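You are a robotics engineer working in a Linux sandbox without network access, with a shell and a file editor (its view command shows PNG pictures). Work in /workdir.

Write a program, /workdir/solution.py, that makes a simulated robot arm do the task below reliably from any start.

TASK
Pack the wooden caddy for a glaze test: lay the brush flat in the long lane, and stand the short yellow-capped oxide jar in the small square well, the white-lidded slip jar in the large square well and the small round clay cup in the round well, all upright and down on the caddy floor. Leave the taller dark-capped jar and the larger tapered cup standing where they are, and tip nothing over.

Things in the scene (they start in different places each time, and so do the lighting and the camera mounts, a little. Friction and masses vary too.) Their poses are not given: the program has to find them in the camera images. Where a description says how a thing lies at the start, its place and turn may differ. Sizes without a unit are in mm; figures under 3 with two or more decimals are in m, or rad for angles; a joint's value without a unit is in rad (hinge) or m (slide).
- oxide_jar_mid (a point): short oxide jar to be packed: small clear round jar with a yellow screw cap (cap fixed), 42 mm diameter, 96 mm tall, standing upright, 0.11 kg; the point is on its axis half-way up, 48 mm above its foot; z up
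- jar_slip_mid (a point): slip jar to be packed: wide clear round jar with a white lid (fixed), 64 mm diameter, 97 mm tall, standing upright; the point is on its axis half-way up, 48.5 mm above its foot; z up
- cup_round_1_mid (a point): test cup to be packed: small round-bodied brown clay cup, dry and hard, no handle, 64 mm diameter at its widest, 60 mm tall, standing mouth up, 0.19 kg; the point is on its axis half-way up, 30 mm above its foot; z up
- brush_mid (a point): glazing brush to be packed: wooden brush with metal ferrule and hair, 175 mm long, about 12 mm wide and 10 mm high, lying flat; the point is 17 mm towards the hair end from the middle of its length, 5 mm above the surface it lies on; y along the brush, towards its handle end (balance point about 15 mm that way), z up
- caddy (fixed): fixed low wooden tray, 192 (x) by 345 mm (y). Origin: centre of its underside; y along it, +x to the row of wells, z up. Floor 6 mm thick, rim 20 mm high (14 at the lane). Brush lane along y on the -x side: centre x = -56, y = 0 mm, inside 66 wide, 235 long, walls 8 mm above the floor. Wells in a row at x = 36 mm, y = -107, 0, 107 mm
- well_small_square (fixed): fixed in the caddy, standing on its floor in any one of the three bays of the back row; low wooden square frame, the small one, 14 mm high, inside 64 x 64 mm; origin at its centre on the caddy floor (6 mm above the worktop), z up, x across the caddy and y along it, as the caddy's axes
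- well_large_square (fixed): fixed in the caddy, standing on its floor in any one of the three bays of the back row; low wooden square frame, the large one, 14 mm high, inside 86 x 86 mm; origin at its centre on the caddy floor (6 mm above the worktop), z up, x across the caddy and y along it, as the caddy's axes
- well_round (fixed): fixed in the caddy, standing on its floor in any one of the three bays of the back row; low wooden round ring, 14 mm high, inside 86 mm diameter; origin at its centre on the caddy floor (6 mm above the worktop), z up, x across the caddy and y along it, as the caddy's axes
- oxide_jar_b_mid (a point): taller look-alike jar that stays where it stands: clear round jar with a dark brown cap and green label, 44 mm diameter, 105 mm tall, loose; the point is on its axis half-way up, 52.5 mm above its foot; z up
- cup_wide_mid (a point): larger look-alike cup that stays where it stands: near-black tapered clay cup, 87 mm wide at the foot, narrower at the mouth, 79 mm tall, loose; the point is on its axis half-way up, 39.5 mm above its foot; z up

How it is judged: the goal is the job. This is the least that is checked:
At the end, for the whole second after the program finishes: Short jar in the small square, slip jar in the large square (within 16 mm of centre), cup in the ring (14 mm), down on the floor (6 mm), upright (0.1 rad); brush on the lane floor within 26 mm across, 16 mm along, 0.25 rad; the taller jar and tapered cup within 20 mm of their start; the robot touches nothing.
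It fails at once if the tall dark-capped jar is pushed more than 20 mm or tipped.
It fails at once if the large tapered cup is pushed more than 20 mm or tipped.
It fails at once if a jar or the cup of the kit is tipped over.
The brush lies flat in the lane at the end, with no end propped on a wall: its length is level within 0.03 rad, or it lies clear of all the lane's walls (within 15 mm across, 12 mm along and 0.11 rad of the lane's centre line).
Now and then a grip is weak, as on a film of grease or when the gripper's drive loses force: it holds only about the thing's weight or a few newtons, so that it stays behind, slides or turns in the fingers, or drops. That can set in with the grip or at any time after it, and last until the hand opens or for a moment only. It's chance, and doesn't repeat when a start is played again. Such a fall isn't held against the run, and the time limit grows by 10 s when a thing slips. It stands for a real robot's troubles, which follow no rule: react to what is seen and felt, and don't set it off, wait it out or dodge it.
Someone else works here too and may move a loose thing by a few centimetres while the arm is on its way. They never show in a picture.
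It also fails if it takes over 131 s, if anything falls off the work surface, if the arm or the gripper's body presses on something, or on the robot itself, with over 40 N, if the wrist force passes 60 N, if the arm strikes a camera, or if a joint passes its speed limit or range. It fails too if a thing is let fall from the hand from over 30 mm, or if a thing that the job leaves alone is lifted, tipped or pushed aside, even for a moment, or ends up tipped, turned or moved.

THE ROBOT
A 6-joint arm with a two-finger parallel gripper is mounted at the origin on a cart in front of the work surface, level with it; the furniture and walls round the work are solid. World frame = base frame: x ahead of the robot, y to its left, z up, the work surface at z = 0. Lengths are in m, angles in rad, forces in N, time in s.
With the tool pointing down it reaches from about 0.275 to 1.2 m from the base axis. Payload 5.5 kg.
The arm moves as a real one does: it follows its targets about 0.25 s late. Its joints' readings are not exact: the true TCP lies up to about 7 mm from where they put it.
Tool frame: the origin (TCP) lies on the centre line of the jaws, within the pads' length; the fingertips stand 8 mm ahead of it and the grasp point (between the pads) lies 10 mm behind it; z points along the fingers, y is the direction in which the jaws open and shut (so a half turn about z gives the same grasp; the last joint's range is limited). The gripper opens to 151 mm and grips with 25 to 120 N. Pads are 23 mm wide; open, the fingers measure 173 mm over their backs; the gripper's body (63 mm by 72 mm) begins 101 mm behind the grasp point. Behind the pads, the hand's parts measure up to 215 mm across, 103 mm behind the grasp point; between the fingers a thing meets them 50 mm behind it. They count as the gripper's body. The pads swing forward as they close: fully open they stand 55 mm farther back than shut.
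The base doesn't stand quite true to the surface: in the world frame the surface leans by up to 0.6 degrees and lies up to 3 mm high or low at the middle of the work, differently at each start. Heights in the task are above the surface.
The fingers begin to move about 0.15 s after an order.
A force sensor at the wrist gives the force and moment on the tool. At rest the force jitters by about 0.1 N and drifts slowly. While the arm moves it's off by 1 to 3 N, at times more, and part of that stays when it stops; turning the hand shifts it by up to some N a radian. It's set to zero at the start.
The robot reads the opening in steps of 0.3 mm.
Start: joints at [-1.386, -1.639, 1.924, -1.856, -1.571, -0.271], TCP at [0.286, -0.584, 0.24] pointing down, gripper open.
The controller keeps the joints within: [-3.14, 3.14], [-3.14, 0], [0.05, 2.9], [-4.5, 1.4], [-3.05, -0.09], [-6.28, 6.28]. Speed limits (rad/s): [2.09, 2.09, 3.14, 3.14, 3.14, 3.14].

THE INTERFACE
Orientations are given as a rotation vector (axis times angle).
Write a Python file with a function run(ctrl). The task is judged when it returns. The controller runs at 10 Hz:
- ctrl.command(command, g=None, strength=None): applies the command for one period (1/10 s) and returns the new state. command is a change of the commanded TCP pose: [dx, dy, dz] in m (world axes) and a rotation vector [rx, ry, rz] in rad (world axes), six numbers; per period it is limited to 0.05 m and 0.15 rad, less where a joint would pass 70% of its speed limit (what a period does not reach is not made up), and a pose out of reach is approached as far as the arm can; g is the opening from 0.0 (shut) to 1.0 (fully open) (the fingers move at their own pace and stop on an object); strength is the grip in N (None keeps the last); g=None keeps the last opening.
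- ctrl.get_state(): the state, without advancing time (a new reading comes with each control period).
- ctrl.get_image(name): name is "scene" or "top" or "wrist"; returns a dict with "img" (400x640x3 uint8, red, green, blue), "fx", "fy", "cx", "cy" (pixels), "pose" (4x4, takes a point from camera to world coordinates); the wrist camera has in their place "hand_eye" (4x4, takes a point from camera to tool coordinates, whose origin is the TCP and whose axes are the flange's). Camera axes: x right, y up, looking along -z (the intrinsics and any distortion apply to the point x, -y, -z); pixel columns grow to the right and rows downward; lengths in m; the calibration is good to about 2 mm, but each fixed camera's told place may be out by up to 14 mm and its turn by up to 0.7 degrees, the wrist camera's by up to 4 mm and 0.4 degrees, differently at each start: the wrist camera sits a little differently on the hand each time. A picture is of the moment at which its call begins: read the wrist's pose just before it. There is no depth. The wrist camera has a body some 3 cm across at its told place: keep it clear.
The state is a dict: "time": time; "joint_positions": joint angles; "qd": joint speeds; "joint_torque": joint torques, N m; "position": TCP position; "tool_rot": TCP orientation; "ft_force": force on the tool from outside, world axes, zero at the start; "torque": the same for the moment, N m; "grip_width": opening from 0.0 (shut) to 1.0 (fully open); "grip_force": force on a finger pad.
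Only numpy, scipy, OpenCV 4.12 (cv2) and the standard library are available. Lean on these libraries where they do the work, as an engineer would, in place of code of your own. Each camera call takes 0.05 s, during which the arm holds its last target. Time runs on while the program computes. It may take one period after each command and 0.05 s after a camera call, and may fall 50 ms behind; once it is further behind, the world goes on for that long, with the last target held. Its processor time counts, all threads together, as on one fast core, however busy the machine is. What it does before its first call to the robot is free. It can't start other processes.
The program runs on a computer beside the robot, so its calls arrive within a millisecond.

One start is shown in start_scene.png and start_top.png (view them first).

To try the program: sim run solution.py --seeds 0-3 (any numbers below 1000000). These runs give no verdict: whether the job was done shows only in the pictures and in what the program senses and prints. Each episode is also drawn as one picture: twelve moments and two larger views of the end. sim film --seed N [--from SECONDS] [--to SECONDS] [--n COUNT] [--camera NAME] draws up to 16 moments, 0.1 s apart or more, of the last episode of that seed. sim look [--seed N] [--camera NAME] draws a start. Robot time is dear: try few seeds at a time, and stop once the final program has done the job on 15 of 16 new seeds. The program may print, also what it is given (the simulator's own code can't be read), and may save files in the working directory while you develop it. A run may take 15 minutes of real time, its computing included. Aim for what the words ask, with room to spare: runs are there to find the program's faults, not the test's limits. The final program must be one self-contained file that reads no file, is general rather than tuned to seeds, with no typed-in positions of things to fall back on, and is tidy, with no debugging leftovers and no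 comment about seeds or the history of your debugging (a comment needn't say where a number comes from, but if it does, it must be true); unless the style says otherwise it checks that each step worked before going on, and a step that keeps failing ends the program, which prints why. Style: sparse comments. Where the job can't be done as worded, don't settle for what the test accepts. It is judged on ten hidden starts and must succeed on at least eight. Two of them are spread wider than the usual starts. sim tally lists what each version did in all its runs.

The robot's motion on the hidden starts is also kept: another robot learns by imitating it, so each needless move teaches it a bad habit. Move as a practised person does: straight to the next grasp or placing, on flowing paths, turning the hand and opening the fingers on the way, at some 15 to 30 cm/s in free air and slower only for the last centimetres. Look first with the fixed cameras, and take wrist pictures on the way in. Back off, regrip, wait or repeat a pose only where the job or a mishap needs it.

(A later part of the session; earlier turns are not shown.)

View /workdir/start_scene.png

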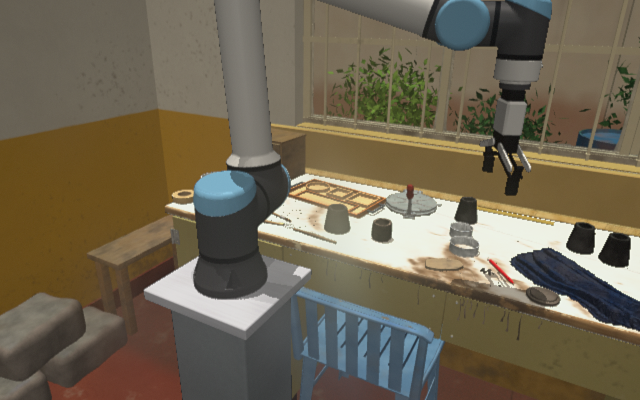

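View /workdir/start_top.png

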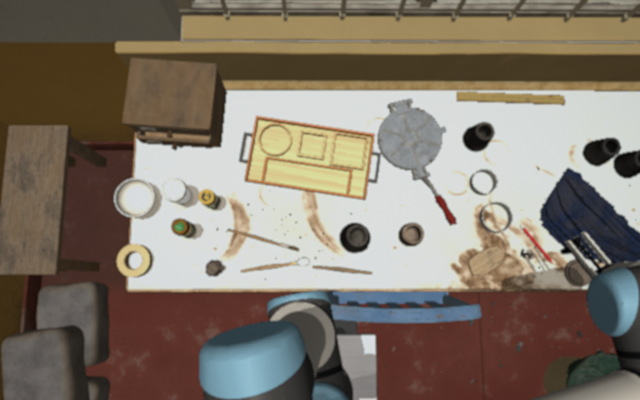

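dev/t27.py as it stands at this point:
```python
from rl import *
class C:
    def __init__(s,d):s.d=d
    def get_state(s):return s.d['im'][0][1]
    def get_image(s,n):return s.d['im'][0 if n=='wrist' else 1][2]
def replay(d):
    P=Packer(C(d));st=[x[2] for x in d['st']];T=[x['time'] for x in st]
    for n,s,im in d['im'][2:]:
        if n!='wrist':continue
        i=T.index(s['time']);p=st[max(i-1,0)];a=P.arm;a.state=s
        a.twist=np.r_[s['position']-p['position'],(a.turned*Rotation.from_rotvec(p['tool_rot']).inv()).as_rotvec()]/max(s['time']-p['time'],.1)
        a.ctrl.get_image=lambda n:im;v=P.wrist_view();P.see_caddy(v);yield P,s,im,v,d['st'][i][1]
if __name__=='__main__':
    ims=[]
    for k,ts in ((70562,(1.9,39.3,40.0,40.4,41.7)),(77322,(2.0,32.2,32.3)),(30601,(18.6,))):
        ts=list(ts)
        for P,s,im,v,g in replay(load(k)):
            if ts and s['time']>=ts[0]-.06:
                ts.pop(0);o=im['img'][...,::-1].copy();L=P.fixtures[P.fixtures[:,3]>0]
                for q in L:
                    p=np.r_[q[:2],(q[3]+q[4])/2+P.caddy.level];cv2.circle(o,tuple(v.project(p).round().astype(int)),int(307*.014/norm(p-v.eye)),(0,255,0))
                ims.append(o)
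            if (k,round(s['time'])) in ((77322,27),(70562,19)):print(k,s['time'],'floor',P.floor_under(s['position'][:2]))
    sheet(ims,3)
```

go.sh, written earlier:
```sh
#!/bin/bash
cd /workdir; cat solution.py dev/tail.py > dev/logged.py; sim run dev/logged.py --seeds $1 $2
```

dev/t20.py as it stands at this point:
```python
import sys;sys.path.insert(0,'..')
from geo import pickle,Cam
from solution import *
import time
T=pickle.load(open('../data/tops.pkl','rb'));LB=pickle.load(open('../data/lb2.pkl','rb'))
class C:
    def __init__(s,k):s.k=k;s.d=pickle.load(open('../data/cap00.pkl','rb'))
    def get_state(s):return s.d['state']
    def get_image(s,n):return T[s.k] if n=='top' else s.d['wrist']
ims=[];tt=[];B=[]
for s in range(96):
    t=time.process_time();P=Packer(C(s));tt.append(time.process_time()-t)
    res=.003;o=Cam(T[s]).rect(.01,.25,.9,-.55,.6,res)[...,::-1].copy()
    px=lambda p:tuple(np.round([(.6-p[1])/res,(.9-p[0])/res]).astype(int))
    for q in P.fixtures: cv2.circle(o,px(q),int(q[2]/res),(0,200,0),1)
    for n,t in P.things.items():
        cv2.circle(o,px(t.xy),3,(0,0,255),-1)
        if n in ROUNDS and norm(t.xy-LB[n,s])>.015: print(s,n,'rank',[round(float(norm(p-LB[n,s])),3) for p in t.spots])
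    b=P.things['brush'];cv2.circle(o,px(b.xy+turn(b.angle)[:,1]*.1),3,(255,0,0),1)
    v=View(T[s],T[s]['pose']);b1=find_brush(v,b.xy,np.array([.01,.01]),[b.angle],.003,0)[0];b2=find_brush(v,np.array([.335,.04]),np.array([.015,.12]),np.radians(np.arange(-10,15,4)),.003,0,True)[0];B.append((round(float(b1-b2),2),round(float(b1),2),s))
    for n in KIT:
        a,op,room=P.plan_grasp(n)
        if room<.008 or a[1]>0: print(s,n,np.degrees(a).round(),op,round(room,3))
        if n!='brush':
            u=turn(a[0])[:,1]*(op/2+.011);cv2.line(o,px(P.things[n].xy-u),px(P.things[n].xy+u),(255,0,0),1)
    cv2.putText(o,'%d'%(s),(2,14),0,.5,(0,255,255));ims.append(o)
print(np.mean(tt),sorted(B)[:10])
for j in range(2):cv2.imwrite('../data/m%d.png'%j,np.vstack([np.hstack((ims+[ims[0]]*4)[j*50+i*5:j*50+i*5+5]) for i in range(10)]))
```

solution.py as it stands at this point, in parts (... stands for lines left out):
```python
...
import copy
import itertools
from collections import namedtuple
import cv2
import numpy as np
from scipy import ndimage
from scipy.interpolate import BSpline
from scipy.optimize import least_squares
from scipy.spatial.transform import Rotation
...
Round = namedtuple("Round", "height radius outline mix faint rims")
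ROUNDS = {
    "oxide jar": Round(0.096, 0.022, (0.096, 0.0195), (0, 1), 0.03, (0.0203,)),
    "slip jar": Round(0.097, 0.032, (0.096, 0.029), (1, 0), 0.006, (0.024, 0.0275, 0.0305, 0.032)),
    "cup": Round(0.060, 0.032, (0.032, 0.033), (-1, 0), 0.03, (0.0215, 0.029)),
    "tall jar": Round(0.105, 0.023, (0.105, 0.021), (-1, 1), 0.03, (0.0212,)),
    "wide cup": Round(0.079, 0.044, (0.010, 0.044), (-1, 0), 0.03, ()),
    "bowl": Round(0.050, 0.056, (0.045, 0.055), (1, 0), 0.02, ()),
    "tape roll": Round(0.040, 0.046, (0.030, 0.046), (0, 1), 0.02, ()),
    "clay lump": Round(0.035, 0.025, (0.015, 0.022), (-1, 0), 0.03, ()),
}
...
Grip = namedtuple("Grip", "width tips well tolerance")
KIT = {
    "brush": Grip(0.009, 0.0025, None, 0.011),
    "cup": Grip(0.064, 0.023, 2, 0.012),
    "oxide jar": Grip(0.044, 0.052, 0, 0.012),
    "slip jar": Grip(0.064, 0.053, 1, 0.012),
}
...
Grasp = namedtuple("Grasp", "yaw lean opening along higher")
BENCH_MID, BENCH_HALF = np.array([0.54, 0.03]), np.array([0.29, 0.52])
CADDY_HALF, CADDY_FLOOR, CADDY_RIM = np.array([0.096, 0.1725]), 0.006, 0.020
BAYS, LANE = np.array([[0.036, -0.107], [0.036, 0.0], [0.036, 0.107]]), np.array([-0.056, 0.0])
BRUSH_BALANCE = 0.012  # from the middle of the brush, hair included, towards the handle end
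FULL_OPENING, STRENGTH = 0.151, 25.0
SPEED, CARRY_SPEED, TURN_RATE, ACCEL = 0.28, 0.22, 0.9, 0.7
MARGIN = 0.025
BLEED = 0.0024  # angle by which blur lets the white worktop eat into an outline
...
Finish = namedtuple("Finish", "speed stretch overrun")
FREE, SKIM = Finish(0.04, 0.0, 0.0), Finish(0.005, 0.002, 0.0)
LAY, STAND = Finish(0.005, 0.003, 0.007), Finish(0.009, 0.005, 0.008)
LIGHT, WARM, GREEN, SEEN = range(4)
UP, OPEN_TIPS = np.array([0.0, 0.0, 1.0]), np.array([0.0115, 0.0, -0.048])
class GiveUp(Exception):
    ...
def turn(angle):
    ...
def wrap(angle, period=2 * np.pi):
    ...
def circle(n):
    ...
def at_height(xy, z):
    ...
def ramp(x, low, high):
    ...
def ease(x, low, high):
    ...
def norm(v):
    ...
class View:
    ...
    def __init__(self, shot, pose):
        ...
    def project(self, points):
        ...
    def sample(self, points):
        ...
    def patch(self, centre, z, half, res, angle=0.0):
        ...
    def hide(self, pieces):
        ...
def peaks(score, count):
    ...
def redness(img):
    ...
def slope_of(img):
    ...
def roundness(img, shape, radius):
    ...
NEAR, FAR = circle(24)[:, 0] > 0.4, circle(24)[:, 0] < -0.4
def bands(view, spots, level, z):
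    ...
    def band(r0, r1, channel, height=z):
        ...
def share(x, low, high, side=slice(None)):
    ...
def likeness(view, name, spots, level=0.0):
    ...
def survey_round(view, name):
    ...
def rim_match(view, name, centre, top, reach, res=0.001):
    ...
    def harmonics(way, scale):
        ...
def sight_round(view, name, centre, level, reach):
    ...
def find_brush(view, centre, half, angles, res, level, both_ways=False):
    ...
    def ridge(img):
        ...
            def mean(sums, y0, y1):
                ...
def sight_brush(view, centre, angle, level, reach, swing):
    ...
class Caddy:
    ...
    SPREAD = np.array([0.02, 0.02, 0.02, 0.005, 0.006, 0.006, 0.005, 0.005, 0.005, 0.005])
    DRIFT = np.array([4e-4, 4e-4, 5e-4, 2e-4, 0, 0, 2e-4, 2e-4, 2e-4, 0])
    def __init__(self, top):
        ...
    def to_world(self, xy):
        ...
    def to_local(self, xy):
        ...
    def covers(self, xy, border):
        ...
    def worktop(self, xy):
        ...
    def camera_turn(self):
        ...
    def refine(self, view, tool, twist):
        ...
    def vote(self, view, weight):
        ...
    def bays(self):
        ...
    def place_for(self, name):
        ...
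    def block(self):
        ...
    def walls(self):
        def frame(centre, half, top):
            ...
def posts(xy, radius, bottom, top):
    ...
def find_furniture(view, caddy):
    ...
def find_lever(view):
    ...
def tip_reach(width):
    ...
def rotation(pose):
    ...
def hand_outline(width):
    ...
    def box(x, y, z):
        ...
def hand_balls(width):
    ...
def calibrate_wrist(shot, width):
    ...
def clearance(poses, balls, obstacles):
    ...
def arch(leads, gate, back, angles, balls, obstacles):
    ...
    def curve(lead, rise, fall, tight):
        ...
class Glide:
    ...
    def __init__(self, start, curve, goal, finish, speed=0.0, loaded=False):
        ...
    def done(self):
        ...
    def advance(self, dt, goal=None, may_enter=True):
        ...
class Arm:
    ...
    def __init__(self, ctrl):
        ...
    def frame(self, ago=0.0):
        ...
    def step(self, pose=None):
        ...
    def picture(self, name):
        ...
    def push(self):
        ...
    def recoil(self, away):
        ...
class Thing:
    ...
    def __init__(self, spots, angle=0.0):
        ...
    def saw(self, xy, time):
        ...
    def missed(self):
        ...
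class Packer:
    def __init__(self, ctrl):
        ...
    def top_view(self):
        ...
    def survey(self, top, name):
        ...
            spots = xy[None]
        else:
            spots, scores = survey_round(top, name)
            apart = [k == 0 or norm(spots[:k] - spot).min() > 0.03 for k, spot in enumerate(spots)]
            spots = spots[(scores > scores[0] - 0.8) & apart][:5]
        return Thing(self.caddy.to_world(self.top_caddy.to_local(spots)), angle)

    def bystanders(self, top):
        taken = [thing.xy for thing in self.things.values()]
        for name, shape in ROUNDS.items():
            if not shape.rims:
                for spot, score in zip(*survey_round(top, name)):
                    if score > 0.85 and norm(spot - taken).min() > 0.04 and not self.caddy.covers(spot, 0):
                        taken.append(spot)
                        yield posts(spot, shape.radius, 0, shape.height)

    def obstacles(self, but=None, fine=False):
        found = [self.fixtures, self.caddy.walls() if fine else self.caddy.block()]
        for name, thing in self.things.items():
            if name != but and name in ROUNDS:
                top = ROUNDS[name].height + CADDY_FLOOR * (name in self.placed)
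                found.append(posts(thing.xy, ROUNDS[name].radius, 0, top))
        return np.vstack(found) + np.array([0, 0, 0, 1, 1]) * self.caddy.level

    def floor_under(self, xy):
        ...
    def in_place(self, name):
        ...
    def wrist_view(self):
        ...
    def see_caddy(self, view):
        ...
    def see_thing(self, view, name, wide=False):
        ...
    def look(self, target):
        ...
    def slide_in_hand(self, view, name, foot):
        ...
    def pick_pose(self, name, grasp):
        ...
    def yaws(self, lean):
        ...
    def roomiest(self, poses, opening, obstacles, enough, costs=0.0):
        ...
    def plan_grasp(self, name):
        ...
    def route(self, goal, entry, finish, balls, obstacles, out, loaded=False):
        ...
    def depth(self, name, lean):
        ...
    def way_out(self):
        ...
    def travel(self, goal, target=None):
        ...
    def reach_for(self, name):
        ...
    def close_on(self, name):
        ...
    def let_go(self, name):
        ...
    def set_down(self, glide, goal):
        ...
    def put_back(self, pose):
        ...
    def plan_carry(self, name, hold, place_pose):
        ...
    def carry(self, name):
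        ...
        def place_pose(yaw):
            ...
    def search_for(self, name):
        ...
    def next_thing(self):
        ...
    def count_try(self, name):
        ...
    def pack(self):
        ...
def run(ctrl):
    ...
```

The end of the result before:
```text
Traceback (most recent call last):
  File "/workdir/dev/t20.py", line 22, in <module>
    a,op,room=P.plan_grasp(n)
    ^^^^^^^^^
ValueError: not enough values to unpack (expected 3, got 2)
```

```bash
cd /workdir/dev; python3 - <<'E'
s=open('t20.py').read()
s=s.replace("a,op,room=P.plan_grasp(n)","g,room=P.plan_grasp(n);a=np.array(g[:2]);op=g.opening")
s=s.replace("if room<.008 or a[1]>0:","if room<.005 or a[1]>0 or g.along or g.higher:").replace("op,round(room,3))","op,round(room,3),g.along,g.higher)")
s=s.replace("    for n in KIT:","""    F=P.fixtures;cnt=[int((F[:,2]==ROUNDS[n].radius).sum()) for n in ('wide cup','bowl','tape roll','clay lump')]
    if cnt!=[2,1,1,1]: print(s,'bystanders',cnt)
    gp=P.pick_pose('brush',P.plan_grasp('brush')[0]);tools=np.vstack([np.linspace([.325,.215],[.35,.04],30),np.linspace([.338,.02],[.32,-.14],30)])
    dd=norm(tools-gp[:2]).min()
    if dd<.05: print(s,'tool dist',dd)
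    for n in KIT:""")
open('t20.py','w').write(s)
E
python3 t20.py
```

View /workdir/data/a.png

```text
6 bystanders [2, 1, 1, 2]
11 slip jar [-54.  35.] 0.09 0.024 0 0
17 bystanders [2, 1, 1, 2]
18 slip jar [66. 35.] 0.09 0.021 0 0
21 cup [-94.  20.] 0.09 0.015 0 0
25 bystanders [2, 2, 1, 1]
34 bystanders [2, 1, 1, 2]
35 bystanders [2, 1, 1, 2]
36 bystanders [2, 1, 1, 2]
38 bystanders [2, 1, 1, 2]
38 cup [-84.  20.] 0.09 0.027 0 0
41 bystanders [2, 2, 1, 2]
45 bystanders [2, 1, 1, 2]
54 bystanders [2, 1, 1, 2]
58 bystanders [2, 1, 1, 2]
60 bystanders [2, 2, 1, 1]
61 cup [-74.  20.] 0.09 0.028 0 0
65 slip jar rank [0.505, 0.004, 0.352, 0.386, 0.264]
69 bystanders [2, 1, 1, 2]
70 bystanders [2, 2, 1, 1]
76 brush [-90.   0.] 0.028999999999999998 0.009 0.024 0
77 brush [-90.   0.] 0.028999999999999998 0.008 -0.012 0
80 oxide jar [-74.  20.] 0.06999999999999999 0.027 0 0
81 bystanders [2, 1, 1, 2]
83 bystanders [2, 1, 1, 2]
87 slip jar [-54.  20.] 0.09 0.02 0 0
90 slip jar rank [0.209, 0.164, 0.324, 0.062, 0.393]
90 brush [-90.   0.] 0.028999999999999998 0.011 -0.012 0
93 slip jar [-84.  20.] 0.09 0.02 0 0
0.5020649867916663 [(0.07, 0.98, 71), (0.08, 1.05, 34), (0.1, 1.05, 86), (0.13, 1.1, 87), (0.16, 1.1, 6), (0.16, 1.1, 70), (0.16, 1.11, 42), (0.17, 1.08, 25), (0.17, 1.12, 10), (0.17, 1.18, 9)]
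```

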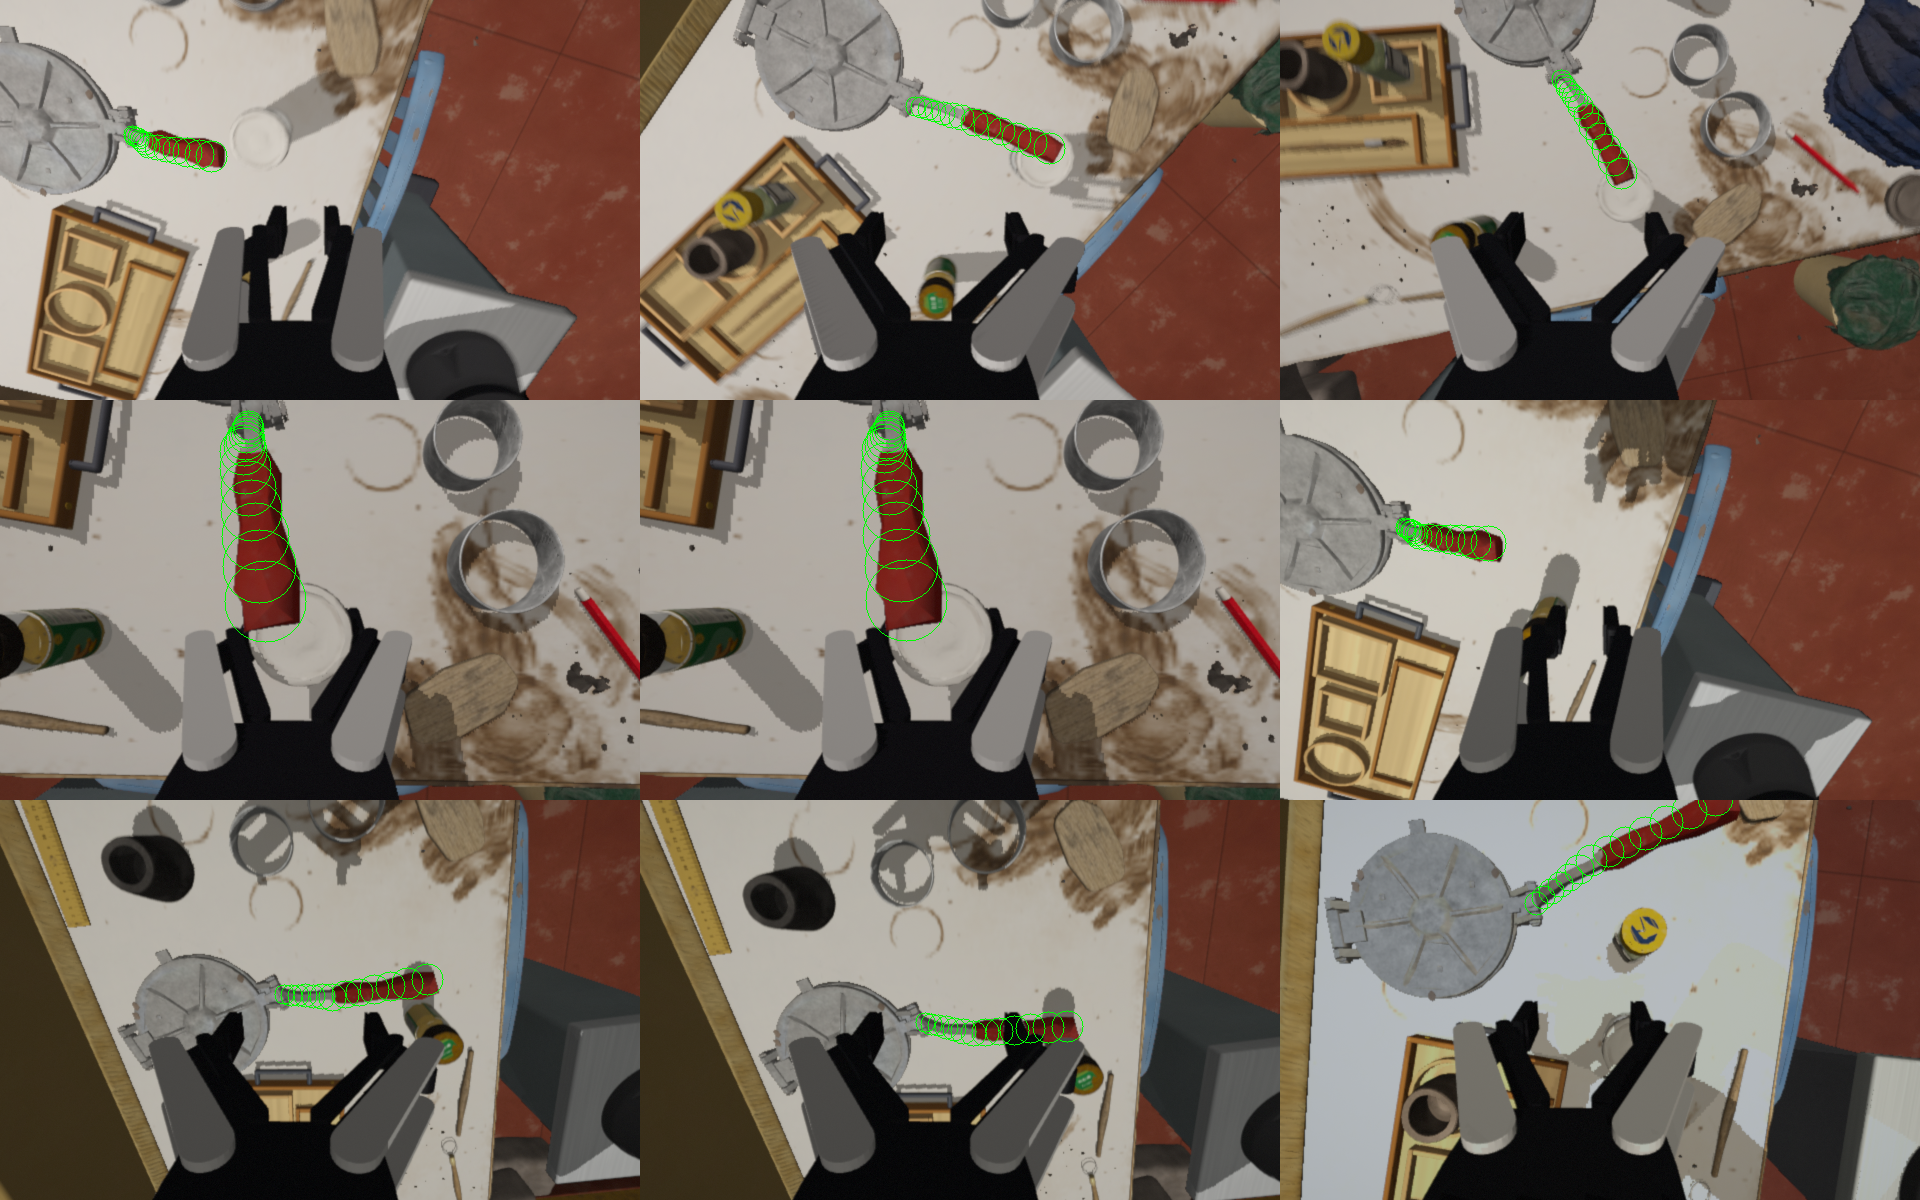

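```bash
cd /workdir; python3 - <<'E'
s=open('solution.py').read()
a=s.index("        for name, shape in ROUNDS.items():\n            if not shape.rims");b=s.index("    def obstacles(self")
s=s[:a]+'''        for name in "wide cup", "wide cup", "bowl", "tape roll", "clay lump":
            for spot, score in zip(*survey_round(top, name)):
                if score > 0.8 and norm(spot - taken).min() > 0.04 and not self.caddy.covers(spot, 0):
                    taken.append(spot)
                    yield posts(spot, ROUNDS[name].radius, 0, ROUNDS[name].height)
                    break

'''+s[b:]
s=s.replace('''    def bystanders(self, top):
''','''    def bystanders(self, top):
        """The round things that are left alone; the wide cup has a twin at the back of the bench."""
''')
open('solution.py','w').write(s)
E
cd dev; python3 - <<'E'
from t27 import *
for k,t,xy,z in ((77322,26.9,(.5819,.0535),16.8),(70562,19.2,(.571,.0553),14.6)):
    for P,s,im,v,g in replay(load(k)):
        if s['time']>t:break
        f=P.floor_under(np.array(xy))
    print('tips above estimated floor at touch',z-tip_reach(.029)*1000-f*1000)
E
cd ..; dev/go.sh 2,11,18,65,90,38
```

```text
tips above estimated floor at touch 1.0921492037304574
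tips above estimated floor at touch -0.5891692701124764
seed 2: ran (86.59 s, 0.64 s of it while the program computed)
  peaks (forces smoothed over 0.04 s; joint_speed as a share of its limit): {'wrist_N': 15.76, 'joint_speed': 0.38}; upsets: ['oxide_jar was moved 19 mm at 2.4 s']
  printed:
    5.0 reach brush True [442.3  85.3  14.9] [-91.   0.] lvl 3.7
    5.4   closed True 7.0 25.0
    8.3   stop z 21.3 push [-1.6  0.5  6.1] gap 1.0
    8.7   carry True lvl 3.8 Fz [-0. -0.  0.  0.  6. 11.  3. -0. -0.] gf 24.9 slides []
    10.8 reach cup True [463.8 265.6  36.3] [-98.   0.] lvl 4.1
    11.3   closed True 61.7 25.0
    14.4   stop z 36.8 push [-2.3 -0.1  9.7] gap 3.0
    14.8   carry True lvl 3.0 Fz [-2. -2. -2. -2.  8. 15.  5.  0. -0.] gf 27.0 slides [1.8, 2.1, 2.3, 1.9, 2.0, 1.8]
    17.5 reach oxide jar True [ 449.2 -149.1   64.1] [-98.   0.] lvl 3.4
    17.9   closed True 46.9 24.9
    21.2   stop z 68.1 push [-2.  -0.6  6.7] gap 2.1
    21.6   carry True lvl 3.2 Fz [-1. -1. -1. -1.  6. 12.  3. -0.  0.] gf 25.9 slides [1.0, 1.6, 1.5, 1.6, 1.5, 1.4]
    24.5 reach slip jar True [553.2 369.   67.3] [-98.   0.] lvl 3.3
    25.0   closed True 61.7 25.2
    29.5   stop z 63.5 push [-2.   0.7 11. ] gap 0.7
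    29.9   carry True lvl 3.4 Fz [-3. -3. -3. -3.  8. 14.  6.  0.  0.] gf 27.4 slides [0.3, 0.3, 0.4, 0.1, -0.0, 0.1, -1.9, -0.1]
    47.6 reach slip jar False [ 635.7 -472.5  120.3] [-154.    0.] lvl 3.3
    the slip jar is not where it was expected
    64.4 reach slip jar False [ 640.  -474.8  125.8] [-154.    0.] lvl 3.3
    the slip jar is not where it was expected
    81.2 reach slip jar False [ 635.6 -472.5  120.5] [-154.    0.] lvl 3.3
    the slip jar is not where it was expected
    stopped: the slip jar could not be packed and seen in its place in five tries
    state [ 633.4   32.5 -140.9    3.3    5.8    7.1    1.7   -3.    -4.     3.7] bays (1, 0, 2) [33.76 35.9 ]
    final {'brush': ([1.9, -1.6], 8.9), 'cup': ([0.7, -0.3], 76.8), 'oxide jar': ([0.4, -1.8], 77.0), 'slip jar': ([-40.9, -379.2], -inf)}
    log 77322
seed 11: ran (34.57 s, 0.52 s of it while the program computed)
  peaks (forces smoothed over 0.04 s; joint_speed as a share of its limit): {'wrist_N': 20.36, 'joint_speed': 0.5}
  printed:
    4.8 reach brush True [442.8  25.9  12.1] [-105.    0.] lvl 0.9
    5.2   closed True 7.0 24.8
    5.2     arch gap [ 2.5  2.5 12.1] apex 68.0 cpu 0.00
    8.0   stop z 19.0 push [-2.   0.6  8.2] gap 1.4
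    8.4   carry True lvl 1.0 Fz [ 0.  1.  0. -0.  8. 13.  4.  0.  0.] gf 24.8 slides []
    10.8 reach cup True [536.7 315.2  32.1] [-150.    0.] lvl 2.4
    11.3   closed True 61.7 25.5
    14.6   stop z 34.6 push [-3.   0.8 13.2] gap 3.2
    15.0   carry True lvl 1.3 Fz [-1. -1. -1. -1. 12. 20.  7.  1.  1.] gf 27.0 slides [3.0, 3.3, 3.7, 3.3, 0.7, 0.6]
    17.4 reach oxide jar True [487.4 219.9  62.5] [-150.    0.] lvl 1.3
    17.9   closed True 46.7 25.2
    21.4   stop z 66.0 push [-1.6  0.9 10.6] gap 2.0
    21.9   carry True lvl 0.7 Fz [-1. -0. -1. -1. 10. 16.  6.  0.  0.] gf 26.0 slides [-0.0, 0.0, 0.4, 1.2, -0.1, -0.9]
    26.1 reach slip jar True [ 420.  -333.5   64.1] [-20.  20.] lvl 0.7
    26.6   closed True 62.3 25.8
    26.6     arch gap [ 9.7  9.7 13.5] apex 221.3 cpu 0.05
    31.6   stop z 69.3 push [-3.4 -0.3 17.6] gap 8.1
    31.9   carry True lvl 1.0 Fz [-3. -4. -3. -4. 14. 21.  3.  1.  1.] gf 27.5 slides [0.6, 3.4, 6.3, 0.6, -2.2, 6.7, 9.8, 6.7]
    the caddy is packed
    state [ 6.244e+02  3.780e+01 -1.646e+02  1.400e+00  6.000e-01 -4.800e+00
      6.700e+00  2.400e+00  1.900e+00  9.800e+00] bays (0, 2, 1) [38.95 41.88]
    final {'brush': ([-0.7, -3.7], 8.6), 'cup': ([1.8, 1.0], 33.1), 'oxide jar': ([-0.7, 9.2], 33.1), 'slip jar': ([-1.7, -2.7], 33.1)}
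    log 70562
seed 18: ran (36.75 s, 0.6 s of it while the program computed)
  peaks (forces smoothed over 0.04 s; joint_speed as a share of its limit): {'wrist_N': 17.1, 'joint_speed': 0.43}; upsets: ['oxide_jar was moved 35 mm at 4.0 s']
  printed:
    5.1 reach brush True [425.7  89.1  17.6] [-98.   0.] lvl 7.1
    5.5   closed True 6.4 24.4
    5.5     arch gap [41.6 11.8 11.8] apex 73.7 cpu 0.00
    8.2   stop z 24.6 push [-1.5  0.3  4.8] gap 1.1
    8.6   carry True lvl 7.2 Fz [ 0.  0.  0.  0.  5. 10.  3.  0.  1.] gf 23.5 slides []
    10.9 reach cup True [580.3 361.1  38.2] [-138.    0.] lvl 7.5
    11.4   closed True 61.5 26.0
    14.8   stop z 38.8 push [-0.8  1.5  4.7] gap 2.1
    15.2   carry True lvl 6.3 Fz [-1. -1. -2. -2.  3. 12.  3.  0. -0.] gf 27.0 slides [0.6, 0.8, 1.0, 1.0, 0.3, -0.2]
    17.7 reach oxide jar True [505.7 318.7  67.6] [-118.    0.] lvl 6.4
    18.2   closed True 43.3 25.7
    22.2   stop z 70.0 push [-1.9  0.6 11.6] gap 0.9
    22.6   carry True lvl 6.4 Fz [-1. -1. -1. -1. 11. 18.  6.  0. -0.] gf 25.7 slides [-0.2, -0.1, 0.0, -0.7, -1.4, -1.6, -1.5]
    27.3 reach slip jar True [ 462.2 -348.9   63.4] [-268.   20.] lvl 5.9
    27.8   closed True 62.0 25.0
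    27.8     arch gap [14.4 14.4 14.7] apex 249.2 cpu 0.13
    33.7   stop z 68.1 push [-2.   0.7 11.8] gap 0.9
    34.1   carry True lvl 5.8 Fz [-4. -4. -4. -4.  8. 15.  8.  0.  0.] gf 27.5 slides [-2.4, -2.3, 0.7, -2.3, -2.2, -2.1, -2.1, -2.3]
    the caddy is packed
    state [ 578.2   70.1 -144.9    6.3    9.8    1.6   -2.4   -1.    -4.6    5.4] bays (0, 2, 1) [38.99 42.86]
    final {'brush': ([2.0, -3.1], 8.8), 'cup': ([-4.6, 7.6], 35.1), 'oxide jar': ([1.1, 0.1], 23.8), 'slip jar': ([-0.6, 0.4], 35.3)}
    log 878
seed 65: ran (39.09 s, 0.44 s of it while the program computed)
  peaks (forces smoothed over 0.04 s; joint_speed as a share of its limit): {'wrist_N': 23.8, 'joint_speed': 0.37}; upsets: ['oxide_jar was moved 23 mm at 4.0 s']
  printed:
    5.3 reach brush True [443.3 179.   12.6] [-75.   0.] lvl 2.4
    5.7   closed True 7.3 24.9
    5.7     arch gap [-19.5 -19.9  11.9] apex 194.7 cpu 0.06
    9.9   stop z 18.6 push [-3.7  0.5 12.1] gap -0.2
    10.3   carry True lvl 2.6 Fz [-0. -0. -0. -0. 12. 17.  7. -0. -0.] gf 25.0 slides []
    12.9 reach cup True [339.8 391.3  32.7] [-46.   0.] lvl 2.9
    13.4   closed True 61.7 26.5
    17.8   stop z 32.5 push [-5.  -0.  17.4] gap 0.4
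    18.2   carry True lvl 2.2 Fz [-2. -1. -2. -2. 16. 24. 11.  0.  0.] gf 27.9 slides [0.6, 1.0, 1.0, 2.1, 0.5, -0.4, 0.2, 0.2]
    20.6 reach oxide jar True [587.5 346.9  63.3] [-46.   0.] lvl 2.6
    21.1   closed True 44.4 26.6
    25.4   stop z 65.4 push [-1.2  1.   5.5] gap -0.6
    25.8   carry True lvl 2.8 Fz [-1. -1. -1. -1.  4. 13.  4.  1.  0.] gf 25.8 slides [-0.9, -0.7, -0.3, -0.4, -1.7, -1.9, -2.5]
    31.3 reach slip jar True [ 359.3 -258.6   63.4] [-86.   0.] lvl 2.7
    31.8   closed True 62.0 24.9
    36.3   stop z 63.3 push [-1.3 -0.7  6.3] gap 0.6
    36.7   carry True lvl 2.4 Fz [-2. -2. -2. -3.  4. 11.  4.  0.  0.] gf 27.3 slides [0.6, 1.0, 2.8, 2.9, 3.5, 3.4, 3.2, 2.8]
    the caddy is packed
    state [594.2  53.2 -96.    2.6   3.2  -1.8   2.8  -7.6  -0.8   4.8] bays (0, 1, 2) [34.92 37.88]
    final {'brush': ([0.1, -1.7], 10.5), 'cup': ([0.2, 1.8], 28.1), 'oxide jar': ([-0.1, 0.6], 37.6), 'slip jar': ([0.2, -1.0], 37.6)}
    log 61361
seed 90: ran (36.3 s, 0.45 s of it while the program computed)
  peaks (forces smoothed over 0.04 s; joint_speed as a share of its limit): {'wrist_N': 25.41, 'joint_speed': 0.29}; upsets: ['oxide_jar was moved 30 mm at 9.7 s']
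  printed:
    0.0     arch gap [204.2  -0.7  -0.7] apex 277.2 cpu 0.01
    5.0 reach brush True [500.3  31.3  17.5] [-91.   0.] lvl 6.8
    5.3   closed True 6.1 24.5
    5.3     arch gap [17.3 11.9 11.9] apex 73.5 cpu 0.00
    8.3   stop z 24.0 push [-3.2  0.7 10.5] gap -0.1
    8.7   carry True lvl 7.8 Fz [ 0.  0.  0.  0. 11. 16.  6.  0.  0.] gf 23.5 slides []
    11.1 reach cup True [482.2 340.9  34.9] [-62.   0.] lvl 6.9
    11.6   closed True 61.5 25.3
    15.4   stop z 38.3 push [-6.7 -0.5 19.4] gap 2.1
    15.8   carry True lvl 6.2 Fz [-2. -2. -2. -2. 18. 25. 12.  1.  0.] gf 27.1 slides [3.1, 3.1, 3.1, 3.3, 3.4, 3.4, 3.4]
    19.9 reach oxide jar True [415.2 407.5  64. ] [-82.   0.] lvl 6.1
    20.4   closed True 46.1 25.3
    24.6   stop z 70.0 push [-2.7  1.6  7.3] gap 0.7
    25.0   carry True lvl 6.3 Fz [-1. -1. -1. -1.  7. 13.  4.  0.  0.] gf 25.9 slides [-0.2, -0.2, 0.2, 0.2, 0.3, 0.3, 0.3, -0.9]
    29.9 reach slip jar True [ 462.8 -132.    65.8] [-82.   0.] lvl 6.3
    30.4   closed True 62.0 24.7
    33.5   stop z 68.2 push [-2.8  0.4 11.6] gap 1.3
    33.9   carry True lvl 6.3 Fz [-3. -3. -3. -3.  9. 16.  7.  0.  0.] gf 27.3 slides [-2.2, 0.1, 0.4, 1.4, 2.7]
    the caddy is packed
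    state [ 6.445e+02  5.120e+01 -3.120e+01  6.200e+00  7.700e+00 -2.700e+00
     -2.300e+00 -6.600e+00  2.200e+00  1.000e-01] bays (1, 0, 2) [33.39 35.68]
    final {'brush': ([0.2, -2.1], 8.9), 'cup': ([-1.4, 2.7], 17.3), 'oxide jar': ([-0.4, 0.7], 26.4), 'slip jar': ([0.1, -1.0], 34.9)}
    log 48496
seed 38: ran (78.85 s, 0.75 s of it while the program computed)
  peaks (forces smoothed over 0.04 s; joint_speed as a share of its limit): {'wrist_N': 16.86, 'joint_speed': 0.43}; upsets: ['oxide_jar was moved 34 mm at 3.5 s']
  printed:
    5.2 reach brush True [474.1 136.5  16.8] [-95.   0.] lvl 6.0
    5.8   closed True 5.6 25.8
    6.2   carry False lvl 5.3 Fz [ 0.  0. 10.  6. 17.  4.  0.  2. -1.] gf 0.0 slides []
    the brush slipped in the hand
    9.6 reach brush True [473.9 136.6  14.5] [-94.   0.] lvl 5.8
    10.0   closed True 7.0 24.8
    13.2   stop z 22.1 push [-2.5  0.9  8.9] gap -0.5
    13.6   carry True lvl 6.2 Fz [-0. -0. -0. -0.  9. 14.  5.  0.  0.] gf 24.9 slides []
    16.1 reach cup True [ 443.  -269.3   36.7] [-87.  20.] lvl 6.6
    16.6   closed True 61.2 25.4
    16.6     arch gap [27.6 14.1 14.1] apex 192.1 cpu 0.15
    21.1   stop z 39.0 push [-2.5 -0.6  6.1] gap 2.4
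    21.4   carry True lvl 5.7 Fz [-2. -2. -1. -2.  4. 12.  3.  0.  0.] gf 26.8 slides [6.2, 6.4, 6.3, 6.2, 6.3, 6.6, 6.4, 6.4]
    24.6 reach oxide jar True [547.3 297.3  67.7] [-87.   0.] lvl 5.6
    25.1   closed True 40.5 26.4
    28.0   stop z 69.6 push [-2.7  0.7 11.7] gap 1.9
    28.4   carry True lvl 5.2 Fz [-2. -1. -1. -1. 11. 16.  6. -0. -0.] gf 25.5 slides [1.6, 1.7, 1.7, 1.6, 1.6]
    30.9 reach slip jar True [402.  220.8  62. ] [-87.   0.] lvl 5.3
    31.4   closed True 62.3 25.0
    35.4   stop z 68.4 push [-3.   1.8 14.1] gap 1.5
    35.8   carry True lvl 6.0 Fz [-3. -3. -3. -3. 11. 17.  8.  0.  0.] gf 27.4 slides [-1.9, 0.3, 0.4, -1.7, 0.5, 2.4, 2.1]
    56.6 reach slip jar False [ 632.9 -474.3  121.8] [-154.    0.] lvl 5.9
    the slip jar is not where it was expected
    73.2 reach slip jar False [504.4 466.2 110.4] [-84.   0.] lvl 6.1
    the slip jar is not where it was expected
    74.5 reach slip jar True [516.7 468.5  61.6] [-84.   0.] lvl 6.1
    75.4   closed False 0.0 0.0
    the slip jar slipped in the hand
    stopped: the slip jar could not be packed and seen in its place in five tries
    state [ 6.315e+02  3.430e+01  4.240e+01  6.100e+00  9.100e+00 -6.300e+00
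      2.000e-01 -2.700e+00 -3.800e+00  4.000e-01] bays (2, 0, 1) [45.76 48.84]
    final {'brush': ([-0.6, -2.6], 13.8), 'cup': ([0.0, -2.7], 71.4), 'oxide jar': ([0.6, 0.2], 71.6), 'slip jar': ([-56.8, -408.8], -inf)}
    log 24197
seed 2 drawn, picture: /workdir/pics/film_24_2.png
seed 11 drawn, picture: /workdir/pics/film_24_11.png
seed 18 drawn, picture: /workdir/pics/film_24_18.png
seed 38 drawn, picture: /workdir/pics/film_24_38.png
seed 65 drawn, picture: /workdir/pics/film_24_65.png
seed 90 drawn, picture: /workdir/pics/film_24_90.png
6 run
```

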